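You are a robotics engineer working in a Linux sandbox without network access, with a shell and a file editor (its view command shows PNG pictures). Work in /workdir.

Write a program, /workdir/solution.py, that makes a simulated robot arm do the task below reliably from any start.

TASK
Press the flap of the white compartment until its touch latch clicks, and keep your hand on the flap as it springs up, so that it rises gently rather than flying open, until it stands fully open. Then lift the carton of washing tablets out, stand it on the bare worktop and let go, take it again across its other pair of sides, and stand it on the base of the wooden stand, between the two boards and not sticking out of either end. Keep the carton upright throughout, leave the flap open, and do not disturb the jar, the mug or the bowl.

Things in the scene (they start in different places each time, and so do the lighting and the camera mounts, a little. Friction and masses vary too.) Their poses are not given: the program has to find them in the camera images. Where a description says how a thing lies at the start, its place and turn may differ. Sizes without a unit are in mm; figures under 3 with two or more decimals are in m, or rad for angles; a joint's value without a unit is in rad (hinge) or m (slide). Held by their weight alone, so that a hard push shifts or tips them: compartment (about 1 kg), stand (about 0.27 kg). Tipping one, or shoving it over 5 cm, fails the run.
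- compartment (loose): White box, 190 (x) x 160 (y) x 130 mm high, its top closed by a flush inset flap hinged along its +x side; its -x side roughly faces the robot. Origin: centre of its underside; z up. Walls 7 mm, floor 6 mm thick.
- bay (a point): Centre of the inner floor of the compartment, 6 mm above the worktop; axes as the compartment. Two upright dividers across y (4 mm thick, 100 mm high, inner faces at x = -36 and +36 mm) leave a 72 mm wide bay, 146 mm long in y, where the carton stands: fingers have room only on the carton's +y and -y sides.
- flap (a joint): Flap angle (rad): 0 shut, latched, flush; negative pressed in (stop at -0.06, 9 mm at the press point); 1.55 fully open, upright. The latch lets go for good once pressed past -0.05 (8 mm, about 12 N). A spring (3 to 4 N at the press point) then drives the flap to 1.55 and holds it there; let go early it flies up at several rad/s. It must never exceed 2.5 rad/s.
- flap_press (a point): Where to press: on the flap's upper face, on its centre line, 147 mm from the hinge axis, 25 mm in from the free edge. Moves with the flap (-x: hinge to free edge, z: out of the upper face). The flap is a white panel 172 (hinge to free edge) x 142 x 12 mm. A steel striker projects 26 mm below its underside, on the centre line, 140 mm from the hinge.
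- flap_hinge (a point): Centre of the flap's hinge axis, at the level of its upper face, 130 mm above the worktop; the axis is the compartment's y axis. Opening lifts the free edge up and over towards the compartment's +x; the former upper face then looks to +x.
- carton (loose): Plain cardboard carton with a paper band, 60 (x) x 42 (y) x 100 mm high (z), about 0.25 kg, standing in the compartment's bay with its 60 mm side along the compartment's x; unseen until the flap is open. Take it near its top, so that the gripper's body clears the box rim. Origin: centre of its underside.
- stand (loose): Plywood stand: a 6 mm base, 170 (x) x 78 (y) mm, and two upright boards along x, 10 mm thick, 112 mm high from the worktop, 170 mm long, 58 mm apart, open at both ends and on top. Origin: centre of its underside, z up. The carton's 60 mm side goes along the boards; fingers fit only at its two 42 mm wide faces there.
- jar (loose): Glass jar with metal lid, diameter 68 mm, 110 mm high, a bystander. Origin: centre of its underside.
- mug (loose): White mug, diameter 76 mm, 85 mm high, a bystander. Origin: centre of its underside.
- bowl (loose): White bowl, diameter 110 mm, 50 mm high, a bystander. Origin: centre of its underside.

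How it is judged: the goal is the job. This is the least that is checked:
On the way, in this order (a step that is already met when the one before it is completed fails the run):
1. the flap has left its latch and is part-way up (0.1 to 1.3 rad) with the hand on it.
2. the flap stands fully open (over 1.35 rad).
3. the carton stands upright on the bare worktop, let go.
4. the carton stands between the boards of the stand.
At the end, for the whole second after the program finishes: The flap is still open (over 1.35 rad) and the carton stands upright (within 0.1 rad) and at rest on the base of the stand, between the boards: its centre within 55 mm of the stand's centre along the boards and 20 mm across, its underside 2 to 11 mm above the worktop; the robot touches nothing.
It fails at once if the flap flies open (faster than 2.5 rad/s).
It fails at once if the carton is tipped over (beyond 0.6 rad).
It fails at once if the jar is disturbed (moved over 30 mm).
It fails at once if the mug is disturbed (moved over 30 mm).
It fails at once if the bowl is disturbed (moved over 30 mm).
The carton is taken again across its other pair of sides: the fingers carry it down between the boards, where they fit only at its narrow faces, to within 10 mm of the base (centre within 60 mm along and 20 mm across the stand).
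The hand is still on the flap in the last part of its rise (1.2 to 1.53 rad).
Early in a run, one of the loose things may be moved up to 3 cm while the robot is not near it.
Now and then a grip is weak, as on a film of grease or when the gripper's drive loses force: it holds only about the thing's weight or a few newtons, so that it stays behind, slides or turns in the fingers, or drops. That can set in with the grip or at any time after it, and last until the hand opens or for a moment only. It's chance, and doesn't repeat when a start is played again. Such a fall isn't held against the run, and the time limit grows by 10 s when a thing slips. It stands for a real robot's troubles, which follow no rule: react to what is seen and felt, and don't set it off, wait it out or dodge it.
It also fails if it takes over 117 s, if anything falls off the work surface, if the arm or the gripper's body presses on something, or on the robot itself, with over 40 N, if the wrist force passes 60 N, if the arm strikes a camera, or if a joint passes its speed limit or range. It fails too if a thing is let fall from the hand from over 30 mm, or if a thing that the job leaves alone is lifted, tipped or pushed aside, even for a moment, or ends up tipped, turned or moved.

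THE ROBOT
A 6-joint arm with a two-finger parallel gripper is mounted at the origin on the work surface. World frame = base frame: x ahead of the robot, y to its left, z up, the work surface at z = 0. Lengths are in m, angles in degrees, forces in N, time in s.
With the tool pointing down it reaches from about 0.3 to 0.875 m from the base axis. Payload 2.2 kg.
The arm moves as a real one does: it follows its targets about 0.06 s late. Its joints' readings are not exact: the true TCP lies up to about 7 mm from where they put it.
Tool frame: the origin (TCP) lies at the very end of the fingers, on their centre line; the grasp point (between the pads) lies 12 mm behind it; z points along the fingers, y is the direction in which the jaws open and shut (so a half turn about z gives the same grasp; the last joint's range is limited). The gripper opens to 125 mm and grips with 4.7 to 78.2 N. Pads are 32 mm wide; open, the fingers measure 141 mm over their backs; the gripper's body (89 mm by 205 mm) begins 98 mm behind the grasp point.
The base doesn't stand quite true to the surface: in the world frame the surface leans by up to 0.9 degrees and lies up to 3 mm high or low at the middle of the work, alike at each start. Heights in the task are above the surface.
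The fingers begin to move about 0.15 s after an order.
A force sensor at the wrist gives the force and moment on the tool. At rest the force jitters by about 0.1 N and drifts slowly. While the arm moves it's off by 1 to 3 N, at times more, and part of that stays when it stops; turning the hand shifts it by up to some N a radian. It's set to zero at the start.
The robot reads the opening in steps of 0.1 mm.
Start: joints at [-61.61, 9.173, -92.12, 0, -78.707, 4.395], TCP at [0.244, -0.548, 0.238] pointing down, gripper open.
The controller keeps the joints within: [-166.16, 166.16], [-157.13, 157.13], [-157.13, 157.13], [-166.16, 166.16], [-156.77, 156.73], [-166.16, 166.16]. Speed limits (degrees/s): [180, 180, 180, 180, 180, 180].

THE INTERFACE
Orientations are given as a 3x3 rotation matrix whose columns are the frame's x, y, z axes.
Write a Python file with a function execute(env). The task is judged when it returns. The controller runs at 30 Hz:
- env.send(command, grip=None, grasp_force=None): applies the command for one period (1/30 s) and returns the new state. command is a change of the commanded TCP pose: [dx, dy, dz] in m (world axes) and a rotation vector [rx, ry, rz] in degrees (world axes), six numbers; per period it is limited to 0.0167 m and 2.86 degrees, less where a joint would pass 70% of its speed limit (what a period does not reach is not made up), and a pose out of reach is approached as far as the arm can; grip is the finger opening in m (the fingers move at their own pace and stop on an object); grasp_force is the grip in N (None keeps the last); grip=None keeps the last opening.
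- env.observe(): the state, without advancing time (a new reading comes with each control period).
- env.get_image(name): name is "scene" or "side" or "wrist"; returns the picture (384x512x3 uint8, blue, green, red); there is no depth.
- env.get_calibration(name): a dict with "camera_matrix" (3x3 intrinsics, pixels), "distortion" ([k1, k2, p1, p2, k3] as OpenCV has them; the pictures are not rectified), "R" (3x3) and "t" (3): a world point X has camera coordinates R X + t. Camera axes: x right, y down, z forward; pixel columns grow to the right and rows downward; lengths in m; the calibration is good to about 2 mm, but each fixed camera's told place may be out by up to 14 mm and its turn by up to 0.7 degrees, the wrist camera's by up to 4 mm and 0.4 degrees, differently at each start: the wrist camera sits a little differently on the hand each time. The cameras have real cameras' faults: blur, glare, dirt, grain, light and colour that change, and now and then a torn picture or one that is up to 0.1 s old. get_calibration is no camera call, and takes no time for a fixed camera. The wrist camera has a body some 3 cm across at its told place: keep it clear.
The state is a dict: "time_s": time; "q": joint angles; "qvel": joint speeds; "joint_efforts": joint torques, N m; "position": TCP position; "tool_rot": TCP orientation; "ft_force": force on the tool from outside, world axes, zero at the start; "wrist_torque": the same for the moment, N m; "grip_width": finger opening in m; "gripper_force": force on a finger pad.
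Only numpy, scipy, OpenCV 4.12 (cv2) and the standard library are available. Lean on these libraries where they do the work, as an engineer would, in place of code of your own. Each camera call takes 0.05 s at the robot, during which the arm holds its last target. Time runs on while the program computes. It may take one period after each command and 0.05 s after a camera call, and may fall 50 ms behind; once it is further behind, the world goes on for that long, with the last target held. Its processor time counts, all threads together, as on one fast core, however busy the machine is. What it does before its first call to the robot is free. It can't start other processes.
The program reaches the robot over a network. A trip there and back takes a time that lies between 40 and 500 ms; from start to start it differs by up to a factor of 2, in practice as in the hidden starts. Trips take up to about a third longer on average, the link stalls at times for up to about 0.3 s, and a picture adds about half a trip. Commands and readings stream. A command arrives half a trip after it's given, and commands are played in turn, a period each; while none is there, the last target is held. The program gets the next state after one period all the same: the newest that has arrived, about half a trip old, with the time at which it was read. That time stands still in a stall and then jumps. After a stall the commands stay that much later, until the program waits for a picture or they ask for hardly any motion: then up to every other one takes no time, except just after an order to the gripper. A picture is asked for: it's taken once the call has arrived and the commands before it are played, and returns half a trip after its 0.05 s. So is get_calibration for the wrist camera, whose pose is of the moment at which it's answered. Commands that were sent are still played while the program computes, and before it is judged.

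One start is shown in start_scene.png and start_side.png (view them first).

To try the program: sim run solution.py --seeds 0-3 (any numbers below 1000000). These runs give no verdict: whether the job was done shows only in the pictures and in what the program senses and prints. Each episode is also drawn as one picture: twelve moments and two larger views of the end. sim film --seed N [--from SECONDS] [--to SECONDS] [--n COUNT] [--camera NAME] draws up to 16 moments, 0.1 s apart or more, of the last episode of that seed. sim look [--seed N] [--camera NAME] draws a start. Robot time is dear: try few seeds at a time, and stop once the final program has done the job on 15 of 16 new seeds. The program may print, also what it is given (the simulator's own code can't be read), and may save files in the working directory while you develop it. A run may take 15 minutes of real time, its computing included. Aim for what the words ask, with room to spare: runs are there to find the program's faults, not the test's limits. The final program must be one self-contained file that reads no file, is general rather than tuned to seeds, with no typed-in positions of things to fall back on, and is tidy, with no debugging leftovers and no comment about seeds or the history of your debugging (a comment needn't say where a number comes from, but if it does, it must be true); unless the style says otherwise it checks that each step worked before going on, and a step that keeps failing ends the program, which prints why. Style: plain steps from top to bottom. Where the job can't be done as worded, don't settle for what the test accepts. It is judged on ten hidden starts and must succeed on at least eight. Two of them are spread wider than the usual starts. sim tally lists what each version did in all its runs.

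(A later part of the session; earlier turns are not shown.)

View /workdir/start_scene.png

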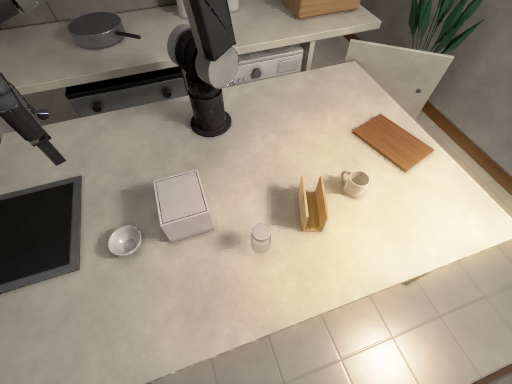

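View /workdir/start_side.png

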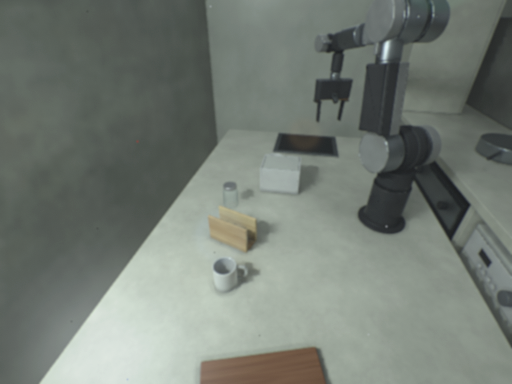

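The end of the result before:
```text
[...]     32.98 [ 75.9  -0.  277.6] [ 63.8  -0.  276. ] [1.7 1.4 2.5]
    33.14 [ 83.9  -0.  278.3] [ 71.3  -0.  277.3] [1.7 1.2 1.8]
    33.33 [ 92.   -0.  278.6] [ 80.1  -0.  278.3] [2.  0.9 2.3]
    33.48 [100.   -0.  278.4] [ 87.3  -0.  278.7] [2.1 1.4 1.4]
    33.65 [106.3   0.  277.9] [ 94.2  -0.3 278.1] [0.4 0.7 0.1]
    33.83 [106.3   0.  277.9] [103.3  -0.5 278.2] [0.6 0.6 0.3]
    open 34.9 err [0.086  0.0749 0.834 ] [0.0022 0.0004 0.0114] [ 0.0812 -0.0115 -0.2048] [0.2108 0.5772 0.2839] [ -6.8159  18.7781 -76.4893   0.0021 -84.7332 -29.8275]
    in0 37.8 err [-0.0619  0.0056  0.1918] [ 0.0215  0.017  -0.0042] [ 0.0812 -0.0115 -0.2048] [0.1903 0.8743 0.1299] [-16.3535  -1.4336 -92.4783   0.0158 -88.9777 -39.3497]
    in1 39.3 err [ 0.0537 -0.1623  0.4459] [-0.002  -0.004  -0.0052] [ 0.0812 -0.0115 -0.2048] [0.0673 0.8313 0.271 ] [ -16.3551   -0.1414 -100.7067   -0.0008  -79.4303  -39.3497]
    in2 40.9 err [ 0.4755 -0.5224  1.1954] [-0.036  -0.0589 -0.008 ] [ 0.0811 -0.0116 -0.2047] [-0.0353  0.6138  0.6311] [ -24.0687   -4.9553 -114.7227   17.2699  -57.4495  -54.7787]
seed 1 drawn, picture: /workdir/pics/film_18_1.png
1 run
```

```bash
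cd /workdir; ls dev/data | grep p2; python3 -c "
import pickle,cv2,numpy as np,glob
D,log,b=pickle.load(open(glob.glob('dev/data/p2_*')[0],'rb'))
I=[d[1] for d in D];I+= [I[0]*0]*2
cv2.imwrite('m.png',np.vstack([np.hstack(I[i:i+3]) for i in (1,4,7)]))"
```

View /workdir/m.png

View /workdir/pics/film_18_1.png

```text
p2_-166.pkl
```

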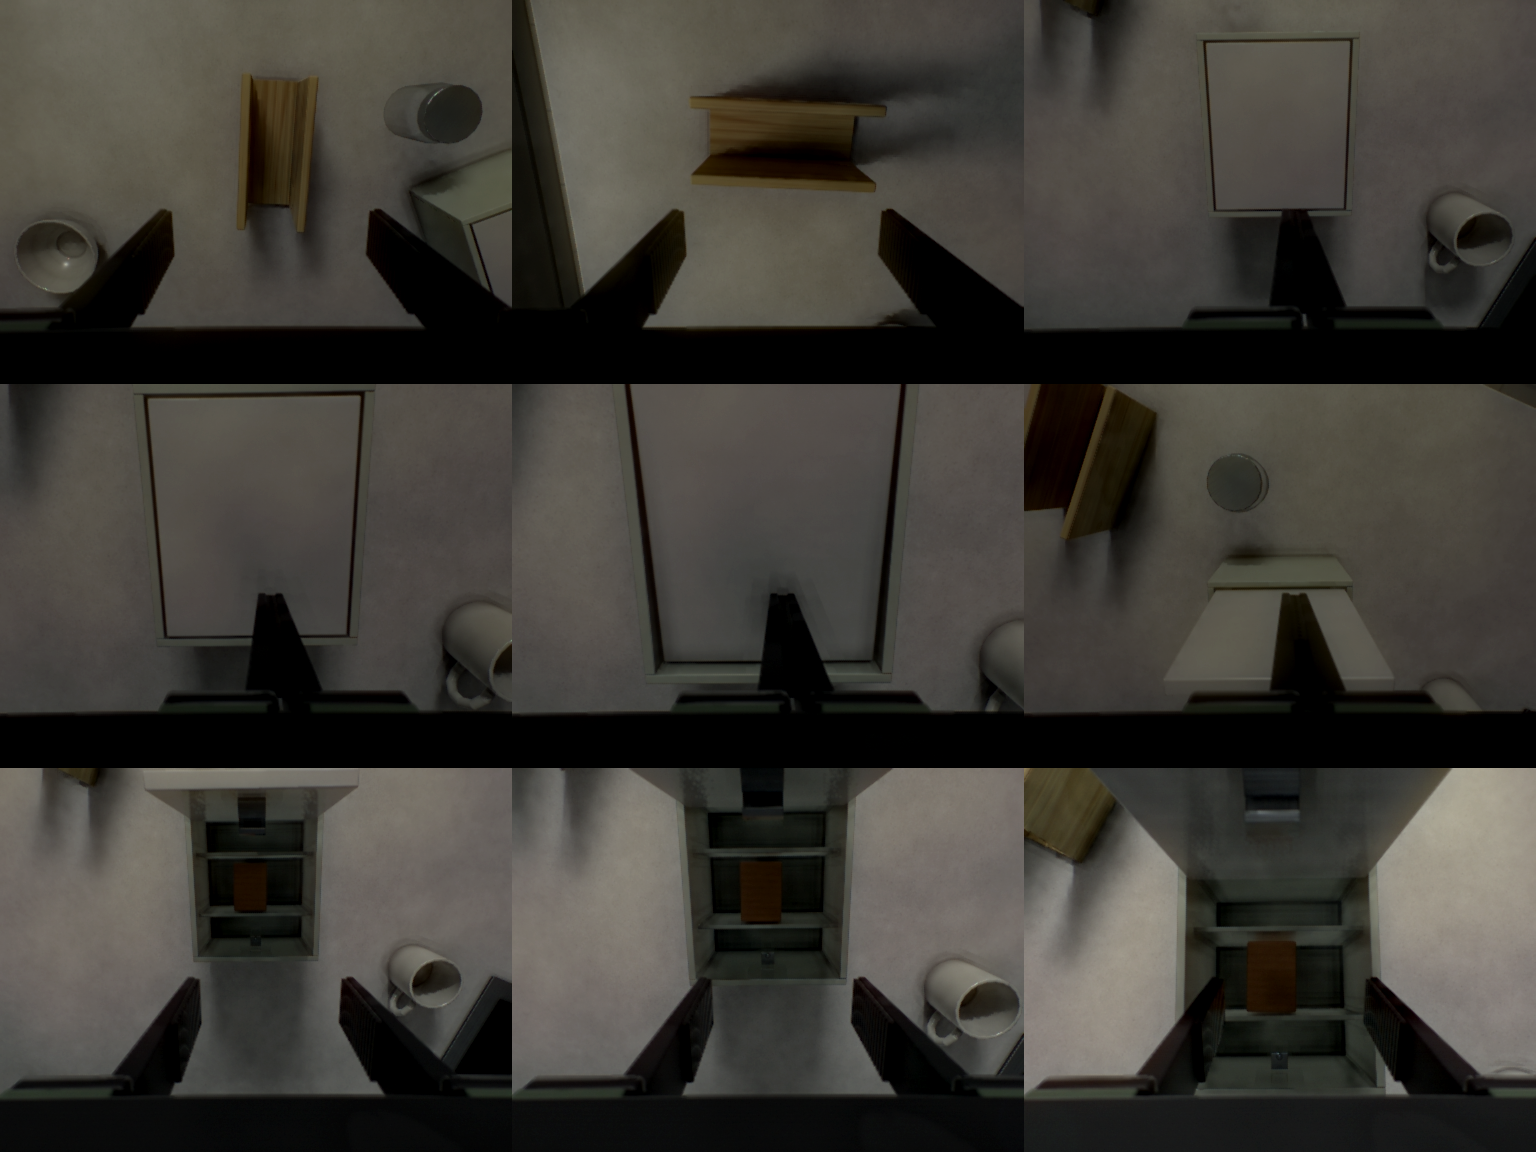

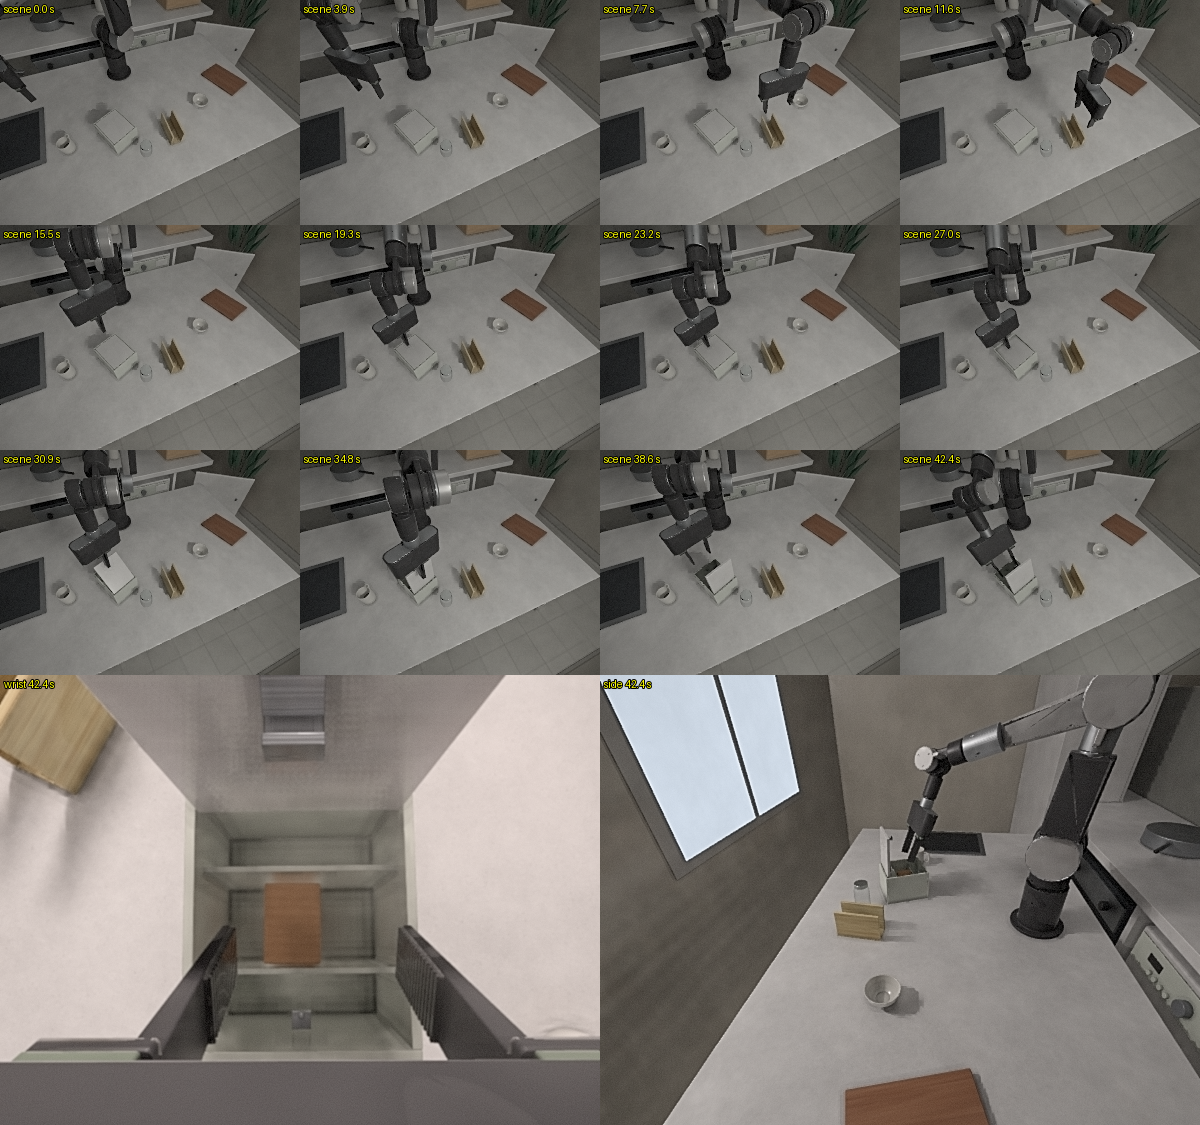

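```bash
cd /workdir/dev; cat > fk.py <<'E'
import pickle,numpy as np,glob
D,log,b=pickle.load(open('data/p2_-166.pkl','rb'))
S=[s for p,R,s in log if abs(s['q'][3])<0.1]
A=[];y=[]
for s in S[::5]:
    q=np.radians(s['q']);p=s['position'];r=p[0]*np.cos(q[0])+p[1]*np.sin(q[0])
    a=q[1];b=q[1]-q[2]
    A+=[[1,0,np.sin(a),np.sin(b),np.cos(b)],[0,1,np.cos(a),np.cos(b),-np.sin(b)]];y+=[r,p[2]]
x,res,*_=np.linalg.lstsq(np.array(A),np.array(y),rcond=None);print(x,np.sqrt(res/len(y)))
for z in (0.05,0.2,0.28,0.33,0.38): print(z,x[0]+np.sqrt((x[2]+np.hypot(x[3],x[4]))**2-(z-x[1])**2))
E
python3 fk.py; python3 -c "
import pickle,cv2,numpy as np,glob
D,log,b=pickle.load(open('data/p2_-166.pkl','rb'))
g=lambda i:cv2.resize((255*(D[i][1]/255.)**0.5).astype('u1'),None,fx=1.5,fy=1.5,interpolation=cv2.INTER_CUBIC)
cv2.imwrite('../m.png',np.vstack([np.hstack([g(1),g(4)]),np.hstack([g(2),g(9)])]))"
```

View /workdir/m.png

```text
[ 4.79555517e-04 -5.11714177e-02  4.02315014e-01  5.44488789e-01
  9.24972282e-04] [0.00061867]
0.05 0.9418632578456311
0.2 0.9133606264692857
0.28 0.8874769753963466
0.33 0.8671670892358353
0.38 0.8434090539536483
```

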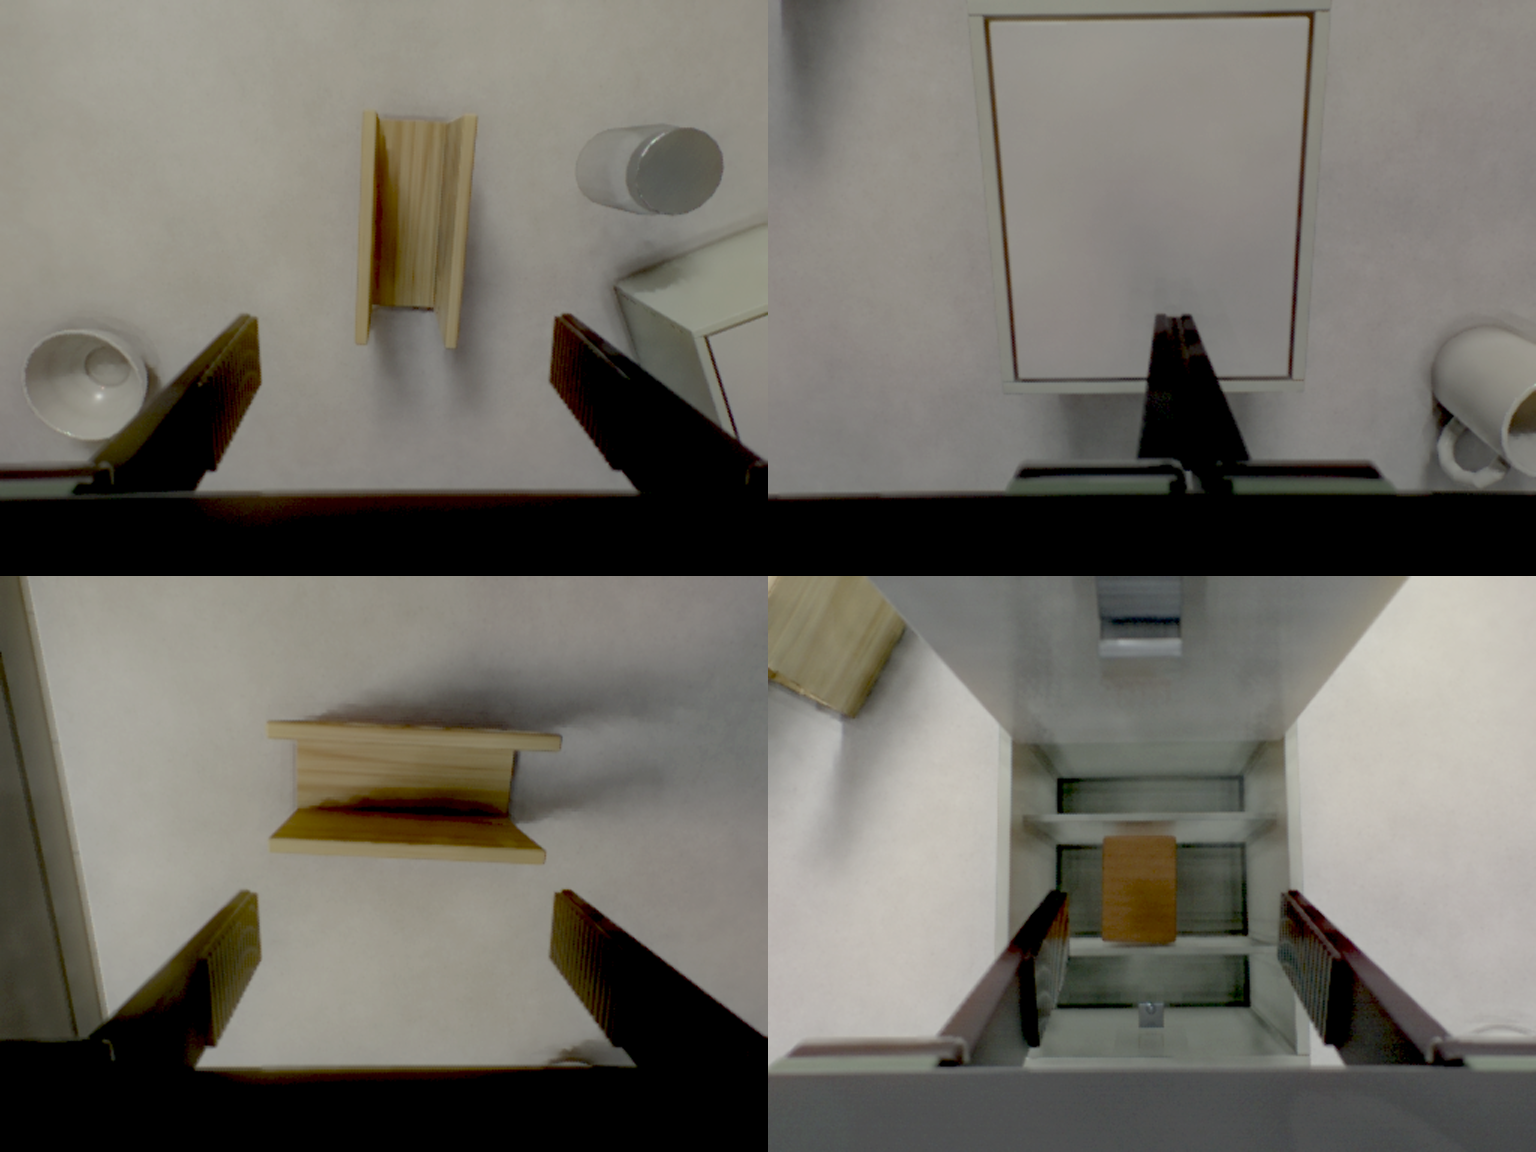

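```bash
cd /workdir; cat > solution.py <<'E'
"""Open the touch-latch flap gently, then move the carton via the worktop into the stand.

Lengths are in m, angles in degrees (the flap's in rad), forces in N.
The scene camera gives rough places, the wrist camera exact ones, and touch gives heights.
"""
from typing import NamedTuple

import cv2
import numpy as np
from scipy.spatial.transform import Rotation

RATE = 30
TRIES = 4
UP = np.array([0.0, 0.0, 1.0])

BOX_HALF, BOX_HEIGHT, BOX_FLOOR = (0.095, 0.080), 0.130, 0.006
HINGE_X, PRESS_X = 0.086, -0.058
CARTON_HALF, CARTON_HEIGHT = (0.030, 0.021), 0.100
STAND_HALF, STAND_HEIGHT, STAND_BASE = (0.085, 0.039), 0.112, 0.006

PAD_HALF = 0.016
GRIP_FORCE = 35.0
GRIP_DEPTH = 0.033   # of the fingertips below the carton's top
BAY_TILT = 22.0      # leaning back by this keeps the wrist camera off the open flap
TRAVEL_Z = 0.23      # here the fingers clear all but the flap, and the hand's body that too


class Failure(Exception):
    """A step cannot be done; the text says why."""


class CartonLost(Exception):
    """The carton is no longer between the fingers."""


def turn(axis, degrees):
    return Rotation.from_euler(axis, degrees, degrees=True).as_matrix()


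def hand(yaw, tilt=0.0):
    """Fingers down, wrist camera towards `yaw`, the hand leaning back from there by `tilt`."""
    return turn("z", yaw) @ turn("y", -tilt) @ np.diag([1.0, -1.0, -1.0])


def azimuth(point):
    return np.degrees(np.arctan2(point[1], point[0]))


def nearest_yaw(yaw, wanted):
    """The one of `yaw` and its half turns that lies nearest to `wanted`."""
    return wanted + (yaw - wanted + 90) % 180 - 90


class Pose(NamedTuple):
    """An upright thing: the centre of its underside, and its turn."""
    origin: np.ndarray
    yaw: float

    def at(self, x=0.0, y=0.0, z=0.0):
        return self.origin + turn("z", self.yaw) @ [x, y, z]

    def local(self, points):
        return (points - self.origin) @ turn("z", self.yaw)

    def distance(self, points, half):
        """Distance on the worktop from a rectangle of half sizes `half` around the origin."""
        return np.linalg.norm(np.maximum(np.abs(self.local(points)[..., :2]) - half, 0), axis=-1)

    def __str__(self):
        return f"{np.round(self.origin * 1000)} mm, {self.yaw:.1f} deg"


# ---------------------------------------------------------------- seeing

class Line(NamedTuple):
    """A line of an outline: it crosses `axis` at `offset` and spans `start` to `end` of the other."""
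    kind: str   # "seam": thin and dark; "rim": warm-coloured inside; "edge": any contrast
    axis: int
    offset: float
    start: float
    end: float


class Outline(NamedTuple):
    """The lines that a thing shows on its level top."""
    name: str
    height: float
    lines: list


def rectangle(kind, half):
    return [Line(kind, axis, sign * half[axis], -half[1 - axis], half[1 - axis])
            for axis in (0, 1) for sign in (-1, 1)]


BOX = Outline("compartment", BOX_HEIGHT, rectangle("seam", (0.087, 0.072)))
CARTON = Outline("carton", CARTON_HEIGHT, rectangle("rim", CARTON_HALF))
STAND = Outline("stand", STAND_HEIGHT, [
    line for s in (-1, 1) for line in (
        Line("rim", 1, s * 0.039, -0.085, 0.085), Line("edge", 1, s * 0.029, -0.085, 0.085),
        Line("rim", 0, s * 0.085, 0.029, 0.039), Line("rim", 0, s * 0.085, -0.039, -0.029))])


class View:
    """An undistorted picture as two channels, brightness and warmth, both logarithmic."""

    def __init__(self, image, calibration):
        K, R, t = (np.array(calibration[key], float) for key in ("camera_matrix", "R", "t"))
        maps = cv2.initUndistortRectifyMap(K, np.array(calibration["distortion"], float), None, K,
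                                           image.shape[1::-1], cv2.CV_32FC1)
        image = cv2.remap(image.astype(np.float32), *maps, cv2.INTER_LINEAR,
                          borderMode=cv2.BORDER_REPLICATE)
        image += 0.1 * image.mean() + 2
        self.channels = np.log(np.dstack([image.mean(2), image[..., 2] / image[..., 0]]))
        self.projection = K @ np.column_stack([R, t])

    def plan(self, pose, height, half, cell):
        """The level plane `height` above `pose`, `half` cells each way: x by row, y by column."""
        axes = turn("z", pose.yaw) * cell
        corner = pose.at(-half[0] * cell, -half[1] * cell, height)
        to_world = np.vstack([np.column_stack([axes[:, 1], axes[:, 0], corner]), [0, 0, 1]])
        return cv2.warpPerspective(self.channels, self.projection @ to_world,
                                   (2 * half[1] + 1, 2 * half[0] + 1),
                                   flags=cv2.INTER_LINEAR | cv2.WARP_INVERSE_MAP,
                                   borderMode=cv2.BORDER_REPLICATE)


def line_evidence(plan, kind, axis, outward, cell):
    """For each cell, from 0 to 1, how much it looks like a line of this kind across `axis`."""
    gap = round(0.005 / cell) if kind == "seam" else 1
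    before, after = np.roll(plan, gap, axis), np.roll(plan, -gap, axis)
    if kind == "seam":
        return np.tanh(np.maximum(np.minimum(before, after) - plan, 0)[..., 0] / 0.15)
    step = (before - after) * outward
    contrast = np.tanh(np.abs(step[..., 0]) / 0.3)
    if kind == "edge":
        return 0.5 * contrast
    return 0.3 * contrast + 0.7 * np.tanh(step[..., 1] / 0.25)


def match(view, outline, pose, reach, cell):
    """Slide the outline up to `reach` from `pose`: best score, its pose, each line's support."""
    slide = round(reach / cell)
    half = [slide + 6 + round(max(l.offset for l in outline.lines if l.axis == axis) / cell)
            for axis in (0, 1)]
    plan = cv2.GaussianBlur(view.plan(pose, outline.height, half, cell), (0, 0), 0.0009 / cell + 0.2)
    evidence, supports, weights = {}, [], []
    for kind, axis, offset, start, end in outline.lines:
        key = (kind, axis, 1 if offset > 0 or kind != "rim" else -1)
        if key not in evidence:
            evidence[key] = line_evidence(plan, *key, cell)
        length = 2 * round((end - start) / 2 / cell) + 1
        along = cv2.blur(evidence[key], (length, 1) if axis == 0 else (1, length))
        middle = np.roll([offset, (start + end) / 2], axis)
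        i, j = np.round(middle / cell).astype(int) + half - slide
        supports.append(along[i:i + 2 * slide + 1, j:j + 2 * slide + 1])
        weights.append(np.sqrt(end - start))
    scores = np.average(supports, axis=0, weights=weights)
    i, j = np.unravel_index(scores.argmax(), scores.shape)
    found = Pose(pose.at((i - slide) * cell, (j - slide) * cell), pose.yaw)
    return scores[i, j], found, np.array(supports)[:, i, j]


def best_match(view, outline, poses, reach, cell):
    return max((match(view, outline, pose, reach, cell) for pose in poses), key=lambda m: m[0])


def search(view, outline, guess, reach, yaw_reach):
    """Coarse search for the outline around `guess`."""
    poses = [Pose(guess.origin, guess.yaw + d) for d in np.arange(-yaw_reach, yaw_reach + 1, 3)]
    return best_match(view, outline, poses, reach, 0.003)


def refine(view, outline, pose):
    """Polish turn and height by turns, to a millimetre on the worktop."""
    for yaw_step, z_step in ((1.0, 0.004), (0.4, 0.002)):
        poses = [Pose(pose.origin, pose.yaw + k * yaw_step) for k in range(-4, 5)]
        pose = best_match(view, outline, poses, 0.006, 0.001)[1]
        poses = [Pose(pose.at(z=k * z_step), pose.yaw) for k in range(-3, 4)]
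        score, pose, supports = best_match(view, outline, poses, 0.006, 0.001)
    return score, pose, supports


WORK_AREA = Pose(np.array([0.55, 0.0, 0.0]), 0.0)
AREA_HALF, AREA_CELL = (75, 130), 0.004


def area_points():
    x, y = np.mgrid[-AREA_HALF[0]:AREA_HALF[0] + 1, -AREA_HALF[1]:AREA_HALF[1] + 1] * AREA_CELL
    return WORK_AREA.origin + np.dstack([x, y, 0 * x])


def rough_stand(scene):
    """The middle of the warmest-coloured patch in the work area."""
    warmth = cv2.GaussianBlur(scene.plan(WORK_AREA, STAND_HEIGHT / 2, AREA_HALF, AREA_CELL)[..., 1],
                              (0, 0), 1.5)
    patch = cv2.GaussianBlur(cv2.morphologyEx(warmth, cv2.MORPH_TOPHAT, np.ones((51, 51))), (0, 0), 8)
    _, labels = cv2.connectedComponents(np.uint8(patch > 0.5 * patch.max()))
    return area_points()[labels == labels.flat[patch.argmax()]].mean(0)


def free_spot(scene, box, stand_place):
    """A place for the carton with room for the hand, on the stand's side of the compartment."""
    points = area_points()
    brightness = cv2.GaussianBlur(scene.plan(WORK_AREA, 0, AREA_HALF, AREA_CELL)[..., 0], (0, 0), 1.2)
    detail = cv2.blur(np.abs(cv2.Laplacian(brightness, cv2.CV_32F)), (4, 4))
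    bare = np.uint8(detail < max(3.5 * np.median(detail), 0.008))
    room = np.minimum.reduce([
        cv2.distanceTransform(bare, cv2.DIST_L2, 5) * AREA_CELL + 0.02,
        box.distance(points, BOX_HALF),
        np.linalg.norm(points - stand_place, axis=-1) - 0.08])
    local, radius = box.local(points), np.linalg.norm(points, axis=-1)
    beside = local[..., 1] * np.sign(box.local(stand_place)[1])
    allowed = ((beside > 0.21) | ((beside > 0) & (local[..., 0] < -0.06)))
    allowed &= (radius > 0.42) & (radius < 0.72)
    way = np.linalg.norm(points - box.origin, axis=-1) + np.linalg.norm(points - stand_place, axis=-1)
    best = np.where(allowed, np.minimum(room, 0.13) - 0.1 * way, -np.inf).argmax()
    if room.flat[best] < 0.06:
        raise Failure("there is no free place on the worktop for the carton")
    return points.reshape(-1, 3)[best]


# ---------------------------------------------------------------- moving

class Arm:
    """Keeps the commanded TCP pose, and watches over the carton while it is held."""

    def __init__(self, env):
        self.env = env
        self.state = env.observe()
        self.position = np.array(self.state["position"])
        self.rotation = np.array(self.state["tool_rot"])
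        self.opening = None
        self.held_width = None

    @property
    def measured(self):
        return np.array(self.state["position"])

    @property
    def force(self):
        return np.array(self.state["ft_force"])

    def step(self, position, rotation=None):
        rotation = self.rotation if rotation is None else rotation
        spin = Rotation.from_matrix(rotation @ self.rotation.T).as_rotvec(degrees=True)
        self.state = self.env.send([*(position - self.position), *spin], self.opening, GRIP_FORCE)
        self.position, self.rotation = position, rotation
        if self.held_width and self.state["grip_width"] < self.held_width - 0.008:
            self.held_width = None
            raise CartonLost

    def wait(self, seconds):
        """Hold still; gives the mean force of the last readings."""
        forces = []
        for _ in range(round(seconds * RATE)):
            self.step(self.position)
            forces.append(self.force)
        return np.mean(forces[-5:], axis=0)

    def settle(self):
        """Wait until the readings show the arm at rest; gives the force there."""
        for _ in range(RATE):
            if np.linalg.norm(self.measured - self.position) < 0.002:
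                break
            self.step(self.position)
        return self.wait(0.3)

    def move(self, position, rotation=None, speed=0.25):
        """A straight move that starts and ends softly."""
        start, start_rotation = self.position, self.rotation
        rotation = start_rotation if rotation is None else rotation
        spin = Rotation.from_matrix(rotation @ start_rotation.T).as_rotvec()
        distance = np.linalg.norm(position - start)
        seconds = max(np.pi / 2 * max(distance / speed, np.degrees(np.linalg.norm(spin)) / 70),
                      2.5 * np.sqrt(distance), 0.1)
        for phase in np.linspace(0, np.pi, int(seconds * RATE) + 2)[1:]:
            share = (1 - np.cos(phase)) / 2
            self.step(start + share * (position - start),
                      Rotation.from_rotvec(share * spin).as_matrix() @ start_rotation)

    def move_z(self, z, speed=0.25):
        self.move(np.array([*self.position[:2], z]), speed=speed)

    def feel_down(self, z, zero, limit, lead=0.004):
        """Sink towards `z`; True if the force has risen by `limit` over `zero` on the way.

        The command is kept within about `lead` of the measured height, which bounds the
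        contact force however late the readings come.
        """
        while self.position[2] > z:
            if self.force[2] - zero[2] > limit:
                return True
            ahead = self.measured[2] - self.position[2] > lead
            self.step(self.position - UP * (0.015 if ahead else 0.12) * lead)
        return False

    def set_fingers(self, opening):
        """Open or shut the fingers and wait until they stand still; gives their opening."""
        self.opening = opening
        before = self.state["grip_width"]
        for _ in range(20):
            last = self.state["grip_width"], self.state["time_s"]
            self.wait(0.15)
            width = self.state["grip_width"]
            still = abs(width - last[0]) < 0.0004 and self.state["time_s"] > last[1] + 0.08
            if abs(width - opening) < 0.002 or (still and abs(width - before) > 0.004):
                break
        return width

    def view(self, camera):
        return View(self.env.get_image(camera), self.env.get_calibration(camera))

    def look(self):
        """A wrist picture at rest. Motion that the controller cut short is written off here."""
        self.settle()
        view = self.view("wrist")
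        self.wait(0.1)
        if np.linalg.norm(self.measured - self.position) > 0.0025:
            self.position, self.rotation = self.measured, np.array(self.state["tool_rot"])
        return view

    def say(self, text):
        print(f"{self.state['time_s']:5.1f} s: {text}")


def locate(arm, outline, guess, viewpoint, reach, yaw_reach):
    """Look from `viewpoint(pose)` until two looks in a row agree; None if it is not there."""
    pose, seen = guess, False
    for _ in range(TRIES):
        arm.move(*viewpoint(pose))
        view = arm.look()
        level = Pose(np.array([*pose.origin[:2], guess.origin[2]]), pose.yaw)
        rough = search(view, outline, level, *((0.045, 12) if seen else (reach, yaw_reach)))[1]
        score, found, supports = refine(view, outline, rough)
        arm.say(f"{outline.name} {found} {score:.2f} {np.round(supports, 2)}")
        if score < 0.15 or np.sort(supports)[len(supports) // 8] < 0.04:
            seen = False
            continue
        if (seen and np.linalg.norm((found.origin - pose.origin)[:2]) < 0.005
                and abs(found.yaw - pose.yaw) < 3):
            return found
        pose, seen = found, True
    return None


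def from_above(yaw_of, back, height):
    """A viewpoint with the hand turned to `yaw_of(pose)` and the TCP `back` short of the thing."""
    def viewpoint(pose):
        yaw = yaw_of(pose)
        return Pose(pose.origin * [1, 1, 0], yaw).at(-back, 0, height), hand(yaw)
    return viewpoint


def take(arm, tip, rotation, opening, width):
    """Come down on the carton from above, fingertips to `tip`; True if it is held by `width`."""
    arm.opening = opening
    arm.move(tip + UP * (GRIP_DEPTH + 0.04), rotation)
    arm.set_fingers(opening)
    arm.move_z(tip[2] + GRIP_DEPTH + 0.014)
    if arm.feel_down(tip[2], arm.settle(), 6, lead=0.007):
        arm.say("the fingers met something on the way down")
        return False
    arm.settle()
    reached = arm.set_fingers(0.0)
    arm.say(f"grip {reached:.4f} {arm.wait(0.2).round(1)}")
    if abs(reached - width) > 0.005:
        arm.say(f"the fingers shut on {reached * 1000:.0f} mm, not on {width * 1000:.0f} mm")
        arm.set_fingers(opening)
        return False
    arm.held_width = width
    return True


def set_down(arm, z, opening):
    """Stand the carton down, which is expected with the TCP at `z`, and let go.

    Feeling starts early, as a carton that has slid in the fingers hangs lower.
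    """
    arm.move_z(z + GRIP_DEPTH + 0.005, speed=0.12)
    zero = arm.settle()
    touched = arm.feel_down(z + 0.010, zero, 4, lead=0.006) or arm.feel_down(z - 0.014, zero, 3, 0.003)
    rest = arm.measured[2]
    arm.say(f"down {touched} {(rest - z) * 1000:.1f}")
    arm.move_z(rest)
    arm.held_width = None
    arm.wait(0.2)
    arm.set_fingers(opening)


# ---------------------------------------------------------------- the steps of the job

def survey(arm):
    """Rough compartment pose, rough stand place and a free spot, from the scene camera."""
    for _ in range(TRIES):
        scene = arm.view("scene")
        score, box, _ = search(scene, BOX, WORK_AREA, 0.45, 60)
        if score > 0.12:
            stand_place = rough_stand(scene)
            return box, stand_place, free_spot(scene, box, stand_place)
    raise Failure("the scene camera does not show the compartment")


def follow_flap(arm, box, start, end):
    """Lead the fingertips' edge along the flap's arc; gives the flap's mean push on the hand.

    The edge creeps towards the hinge, so that friction holds the compartment down.
    """
    forces = []
    for angle in np.linspace(start, end, int(abs(end - start) / 0.4 * RATE)):
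        radius = HINGE_X - PRESS_X + PAD_HALF - 0.010 * angle
        arm.step(box.at(HINGE_X + PAD_HALF - radius * np.cos(angle), 0,
                        BOX_HEIGHT + radius * np.sin(angle)))
        forces.append(arm.force)
    return np.mean(forces, axis=0)


def open_flap(arm, box):
    """Press the flap and let it rise against the shut fingers; gives the pose with felt height."""
    arm.move(box.at(PRESS_X, 0, BOX_HEIGHT + 0.015), hand(box.yaw))
    zero = arm.settle()
    if not arm.feel_down(box.origin[2] + BOX_HEIGHT - 0.025, zero, 2.5, lead=0.003):
        raise Failure("the flap is not felt where it was seen")
    arm.say(f"touch {arm.measured[2] - BOX_HEIGHT:.4f}")
    box = Pose(np.array([*box.origin[:2], arm.measured[2] - BOX_HEIGHT]), box.yaw)

    for push in (16, 22, 28):
        arm.feel_down(box.origin[2] + BOX_HEIGHT - 0.022, zero, push, lead=0.005)
        arm.say(f"pressed {(arm.wait(0.3) - zero).round(1)} {arm.measured[2] - box.origin[2] - BOX_HEIGHT:.4f}")
        arm.move_z(box.origin[2] + BOX_HEIGHT, speed=0.03)
        follow_flap(arm, box, 0.0, 0.2)
        spring = arm.settle() - zero
        arm.say(f"spring {spring.round(1)}")
        if spring[2] > 1.3:
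            break
        arm.say("the latch has not let go")
        arm.move(box.at(PRESS_X, 0, BOX_HEIGHT + 0.002), speed=0.05)
    else:
        raise Failure("the latch does not let go")

    follow_flap(arm, box, 0.2, 1.3)
    last_push = follow_flap(arm, box, 1.3, 1.5)
    follow_flap(arm, box, 1.5, 1.72)
    arm.say(f"last push {(last_push - arm.settle()).round(1)}")
    arm.move(box.at(HINGE_X + 0.04, 0, 0.33))
    arm.move(box.at(-0.02, 0, 0.33))
    return box


def unload(arm, box, spot):
    """Lift the carton out of the bay and stand it on `spot`; gives where it should now stand."""
    leaning = hand(box.yaw, BAY_TILT)
    above_bay = box.at(-0.01, 0, 0.20), leaning
    opening = 0.072
    for _ in range(TRIES):
        arm.opening = opening
        arm.move(box.at(-0.025, 0, max(arm.position[2] - box.origin[2] - 0.05, 0.20)), leaning)
        carton = locate(arm, CARTON, Pose(box.at(z=BOX_FLOOR), box.yaw), lambda _: above_bay, 0.045, 18)
        if carton is None:
            raise Failure("the carton is not seen standing in the bay")
        x, y, _ = box.local(carton.origin)
        tip = box.at(x + 0.006, y, BOX_FLOOR + CARTON_HEIGHT - GRIP_DEPTH)
        try:
            if take(arm, tip, hand(carton.yaw, BAY_TILT), opening, 2 * CARTON_HALF[1]):
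                arm.move(tip + 0.11 * UP, speed=0.12)
                arm.move(Pose(tip, box.yaw).at(-0.015, 0, 0.16), speed=0.12)
                goal = box.local(spot)
                height = box.local(arm.position)[2]
                arm.move(box.at(min(goal[0], -0.01), goal[1], height), speed=0.15)
                arm.move(box.at(goal[0], goal[1], height), speed=0.15)
                set_down(arm, tip[2] - BOX_FLOOR, 0.09)
                return below_hand(arm, box, carton.yaw)
        except CartonLost:
            arm.say("the carton slipped out of the fingers")
            if box.distance(arm.measured, BOX_HALF) > 0:
                return below_hand(arm, box, carton.yaw)
        arm.move_z(max(arm.position[2], 0.20))
    raise Failure("the carton cannot be lifted out of the bay")


def below_hand(arm, box, yaw):
    """An upright carton's pose on the worktop under the fingers."""
    return Pose(np.array([*arm.measured[:2], box.origin[2]]), yaw)


def shelve(arm, box, carton, stand_place, spot):
    """Take the carton by its narrow faces and stand it between the boards."""
    side = np.sign(box.local(stand_place)[1])

    def across(pose):
        """The hand's yaw with the jaws along the thing's x, the camera away from the flap."""
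        return nearest_yaw(pose.yaw + 90, azimuth(pose.origin) + 65 * side)

    arm.move_z(max(arm.position[2], TRAVEL_Z))
    opening = arm.opening = 0.095
    stand = Pose(np.array([*stand_place[:2], box.origin[2]]), azimuth(stand_place))
    stand = locate(arm, STAND, stand, from_above(across, 0.06, TRAVEL_Z), 0.08, 90)
    if stand is None:
        raise Failure("the wrist camera does not show the stand")

    for _ in range(TRIES):
        carton = locate(arm, CARTON, carton, from_above(across, 0.07, TRAVEL_Z), 0.08, 90)
        if carton is None:
            raise Failure("the carton is not seen standing upright")
        tip = np.array([*carton.origin[:2], box.origin[2] + CARTON_HEIGHT - GRIP_DEPTH])
        try:
            if take(arm, tip, hand(across(carton)), opening, 2 * CARTON_HALF[0]):
                over_boards = tip[2] + STAND_HEIGHT
                arm.move_z(over_boards + 0.04, speed=0.12)
                arm.move(np.array([*stand.origin[:2], over_boards + 0.04]), hand(across(stand)), 0.15)
                if not arm.feel_down(over_boards - 0.015, arm.settle(), 4, lead=0.006):
                    set_down(arm, tip[2] + STAND_BASE, opening)
                    arm.move_z(TRAVEL_Z)
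                    final = locate(arm, CARTON, stand, from_above(across, 0.07, TRAVEL_Z), 0.05, 15)
                    arm.say(f"final {final and stand.local(final.origin)}")
                    return
                raise Failure("the carton met a board")
        except CartonLost:
            arm.say("the carton slipped out of the fingers")
            carton = below_hand(arm, box, carton.yaw)
        arm.opening = opening
        arm.move_z(TRAVEL_Z)
    raise Failure("the carton cannot be brought into the stand")


def execute(env):
    arm = Arm(env)
    try:
        box, stand_place, spot = survey(arm)
        arm.say(f"{box} {stand_place.round(3)} {spot.round(3)}")
        arm.opening = 0.0
        box = locate(arm, BOX, box, from_above(lambda pose: pose.yaw, 0.035, 0.24), 0.07, 15)
        if box is None:
            raise Failure("the wrist camera does not show the compartment")
        box = open_flap(arm, box)
        carton = unload(arm, box, spot)
        shelve(arm, box, carton, stand_place, spot)
        arm.say("done")
    except Failure as failure:
        arm.say(f"stopped: {failure}")
E
cat > dev/t1.py <<'E'
import sys,pickle,time;sys.path.insert(0,'/workdir')
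from solution import *
import solution as S
T=[]
for i in range(16):
    im,c=pickle.load(open(f'/workdir/dev/data/s{i}.pkl','rb'))['scene'];t=time.process_time()
    v=View(im,c);sc,b,su=search(v,BOX,WORK_AREA,0.45,60);st=rough_stand(v);sp=free_spot(v,b,st)
    print(i,round(sc,2),b,su.round(2),st.round(3),sp.round(3),round(time.process_time()-t,2))
    p=v.plan(WORK_AREA,0,AREA_HALF,AREA_CELL)[...,0]
    br=cv2.GaussianBlur(p,(0,0),1.2);detail = cv2.blur(np.abs(cv2.Laplacian(br, cv2.CV_32F)), (4, 4))
    g=cv2.cvtColor(cv2.normalize(p,None,0,255,cv2.NORM_MINMAX).astype('u1'),cv2.COLOR_GRAY2BGR)
    g[detail>=max(3.5*np.median(detail),0.008),2]=255
    px=lambda q:tuple(np.round(((q-WORK_AREA.origin)[:2]/AREA_CELL+AREA_HALF)[::-1]).astype(int))
    cv2.polylines(g,[np.array([px(b.at(x*.095,y*.08)) for x,y in((1,1),(1,-1),(-1,-1),(-1,1))])],True,(0,255,0))
    cv2.circle(g,px(st),3,(255,0,0),-1);cv2.circle(g,px(sp),15,(0,255,0),1)
    T.append(cv2.resize(g,None,fx=1.5,fy=1.5))
cv2.imwrite('/workdir/m.png',np.vstack([np.hstack(T[i:i+4]) for i in range(0,16,4)]))
D,log,b=pickle.load(open('/workdir/dev/data/p2_-166.pkl','rb'))
B=Pose(np.array([b[0],b[1],0]),b[2]);St=Pose(np.array([.66,.15,0]),0)
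for k,o,g,r,y in((1,STAND,St,.08,90),(2,STAND,St,.08,90),(3,BOX,B,.07,15),(4,BOX,B,.07,15),(7,CARTON,B,.045,18),(8,CARTON,B,.045,18),(9,CARTON,B,.045,18),(3,CARTON,B,.045,18),(1,CARTON,St,.08,90),(2,CARTON,St,.08,90),(8,BOX,B,.07,15),(8,STAND,B,.07,90)):
    t=time.process_time();v=View(*D[k][1:3]);s0,p,_=search(v,o,g,r,y);s,p,su=refine(v,o,p);print(k,o.name,round(s0,2),round(s,2),p,su.round(2),round(time.process_time()-t,2))
E
python3 dev/t1.py
```

View /workdir/m.png

```text
0 0.55 [ 560. -262.    0.] mm, -18.0 deg [0.57 0.43 0.47 0.71] [0.597 0.321 0.   ] [ 0.538 -0.032  0.   ] 1.14
1 0.65 [523. 135.   0.] mm, -9.0 deg [0.27 0.77 0.71 0.83] [ 0.576 -0.249  0.   ] [ 0.298 -0.308  0.   ] 1.39
2 0.38 [472. 319.   0.] mm, 9.0 deg [0.4  0.26 0.28 0.57] [ 0.644 -0.177  0.   ] [ 0.422 -0.032  0.   ] 1.08
3 0.54 [ 564. -164.    0.] mm, 24.0 deg [0.4  0.49 0.69 0.59] [0.674 0.153 0.   ] [0.422 0.02  0.   ] 1.2
4 0.65 [496. 240.   0.] mm, 0.0 deg [0.41 0.7  0.68 0.78] [ 0.654 -0.226  0.   ] [ 0.39  -0.156  0.   ] 1.12
5 0.63 [ 488. -313.    0.] mm, -21.0 deg [0.59 0.81 0.34 0.8 ] [0.663 0.201 0.   ] [ 0.506 -0.092  0.   ] 1.01
6 0.65 [ 514. -200.    0.] mm, -18.0 deg [0.61 0.7  0.71 0.6 ] [0.433 0.202 0.   ] [0.662 0.18  0.   ] 1.11
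7 0.61 [517. 205.   0.] mm, 15.0 deg [0.73 0.53 0.81 0.38] [ 0.591 -0.214  0.   ] [ 0.418 -0.048  0.   ] 1.01
8 0.32 [498. 162.   0.] mm, -6.0 deg [0.   0.54 0.   0.73] [ 0.51  -0.276  0.   ] [ 0.398 -0.144  0.   ] 0.99
9 0.64 [ 451. -228.    0.] mm, 3.0 deg [0.49 0.73 0.61 0.74] [0.559 0.308 0.   ] [ 0.494 -0.012  0.   ] 1.1
10 0.61 [523. 314.   0.] mm, 6.0 deg [0.52 0.75 0.46 0.69] [ 0.512 -0.32   0.   ] [ 0.518 -0.04   0.   ] 0.96
11 0.5 [523. 168.   0.] mm, -33.0 deg [0.59 0.19 0.68 0.52] [ 0.612 -0.239  0.   ] [ 0.322 -0.272  0.   ] 1.4
12 0.69 [ 611. -113.    0.] mm, 12.0 deg [0.52 0.68 0.84 0.72] [0.638 0.167 0.   ] [0.358 0.232 0.   ] 1.29
13 0.38 [ 469. -172.    0.] mm, 3.0 deg [0.08 0.65 0.39 0.41] [0.641 0.183 0.   ] [0.354 0.228 0.   ] 1.13
14 0.57 [ 513. -146.    0.] mm, 3.0 deg [0.17 0.79 0.51 0.77] [0.609 0.141 0.   ] [0.334 0.26  0.   ] 1.05
15 0.33 [509. 291.   0.] mm, -24.0 deg [0.02 0.47 0.42 0.38] [ 0.504 -0.287  0.   ] [ 0.506 -0.04   0.   ] 1.18
1 stand 0.6 0.49 [672. 144.  -8.] mm, -2.6 deg [0.7  0.24 0.55 0.43 0.6  0.43 0.5  0.51] 0.78
2 stand 0.59 0.49 [678. 143.  -8.] mm, -2.6 deg [0.63 0.12 0.7  0.7  0.65 0.44 0.55 0.54] 0.75
3 compartment 0.84 0.94 [ 549. -159.   -4.] mm, 23.6 deg [0.77 0.98 1.   1.  ] 0.23
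4 compartment 0.79 0.93 [ 549. -160.   -4.] mm, 23.6 deg [0.71 1.   1.   1.  ] 0.27
7 carton 0.94 0.85 [ 544. -155.    0.] mm, 23.0 deg [0.85 0.85 0.85 0.83] 0.15
8 carton 0.93 0.86 [ 545. -155.    4.] mm, 23.0 deg [0.85 0.89 0.85 0.87] 0.15
9 carton 0.91 0.79 [ 544. -156.    0.] mm, 23.0 deg [0.77 0.8  0.8  0.79] 0.15
3 carton 0.2 0.2 [ 559. -220.   -4.] mm, 24.4 deg [0.01 0.   0.73 0.  ] 0.16
1 carton 0.59 0.48 [722. 152.  -8.] mm, -2.0 deg [0.05 0.62 0.26 0.96] 0.33
2 carton 0.68 0.52 [646. 126.   4.] mm, -5.0 deg [0.65 0.03 0.65 0.7 ] 0.28
8 compartment 0.28 0.27 [ 583. -169.  -18.] mm, 22.0 deg [0.69 0.   0.   0.41] 0.2
8 stand 0.31 0.28 [ 550. -154.  -18.] mm, -67.4 deg [0.3  0.23 0.1  0.07 0.28 0.36 0.36 0.45] 0.53
```

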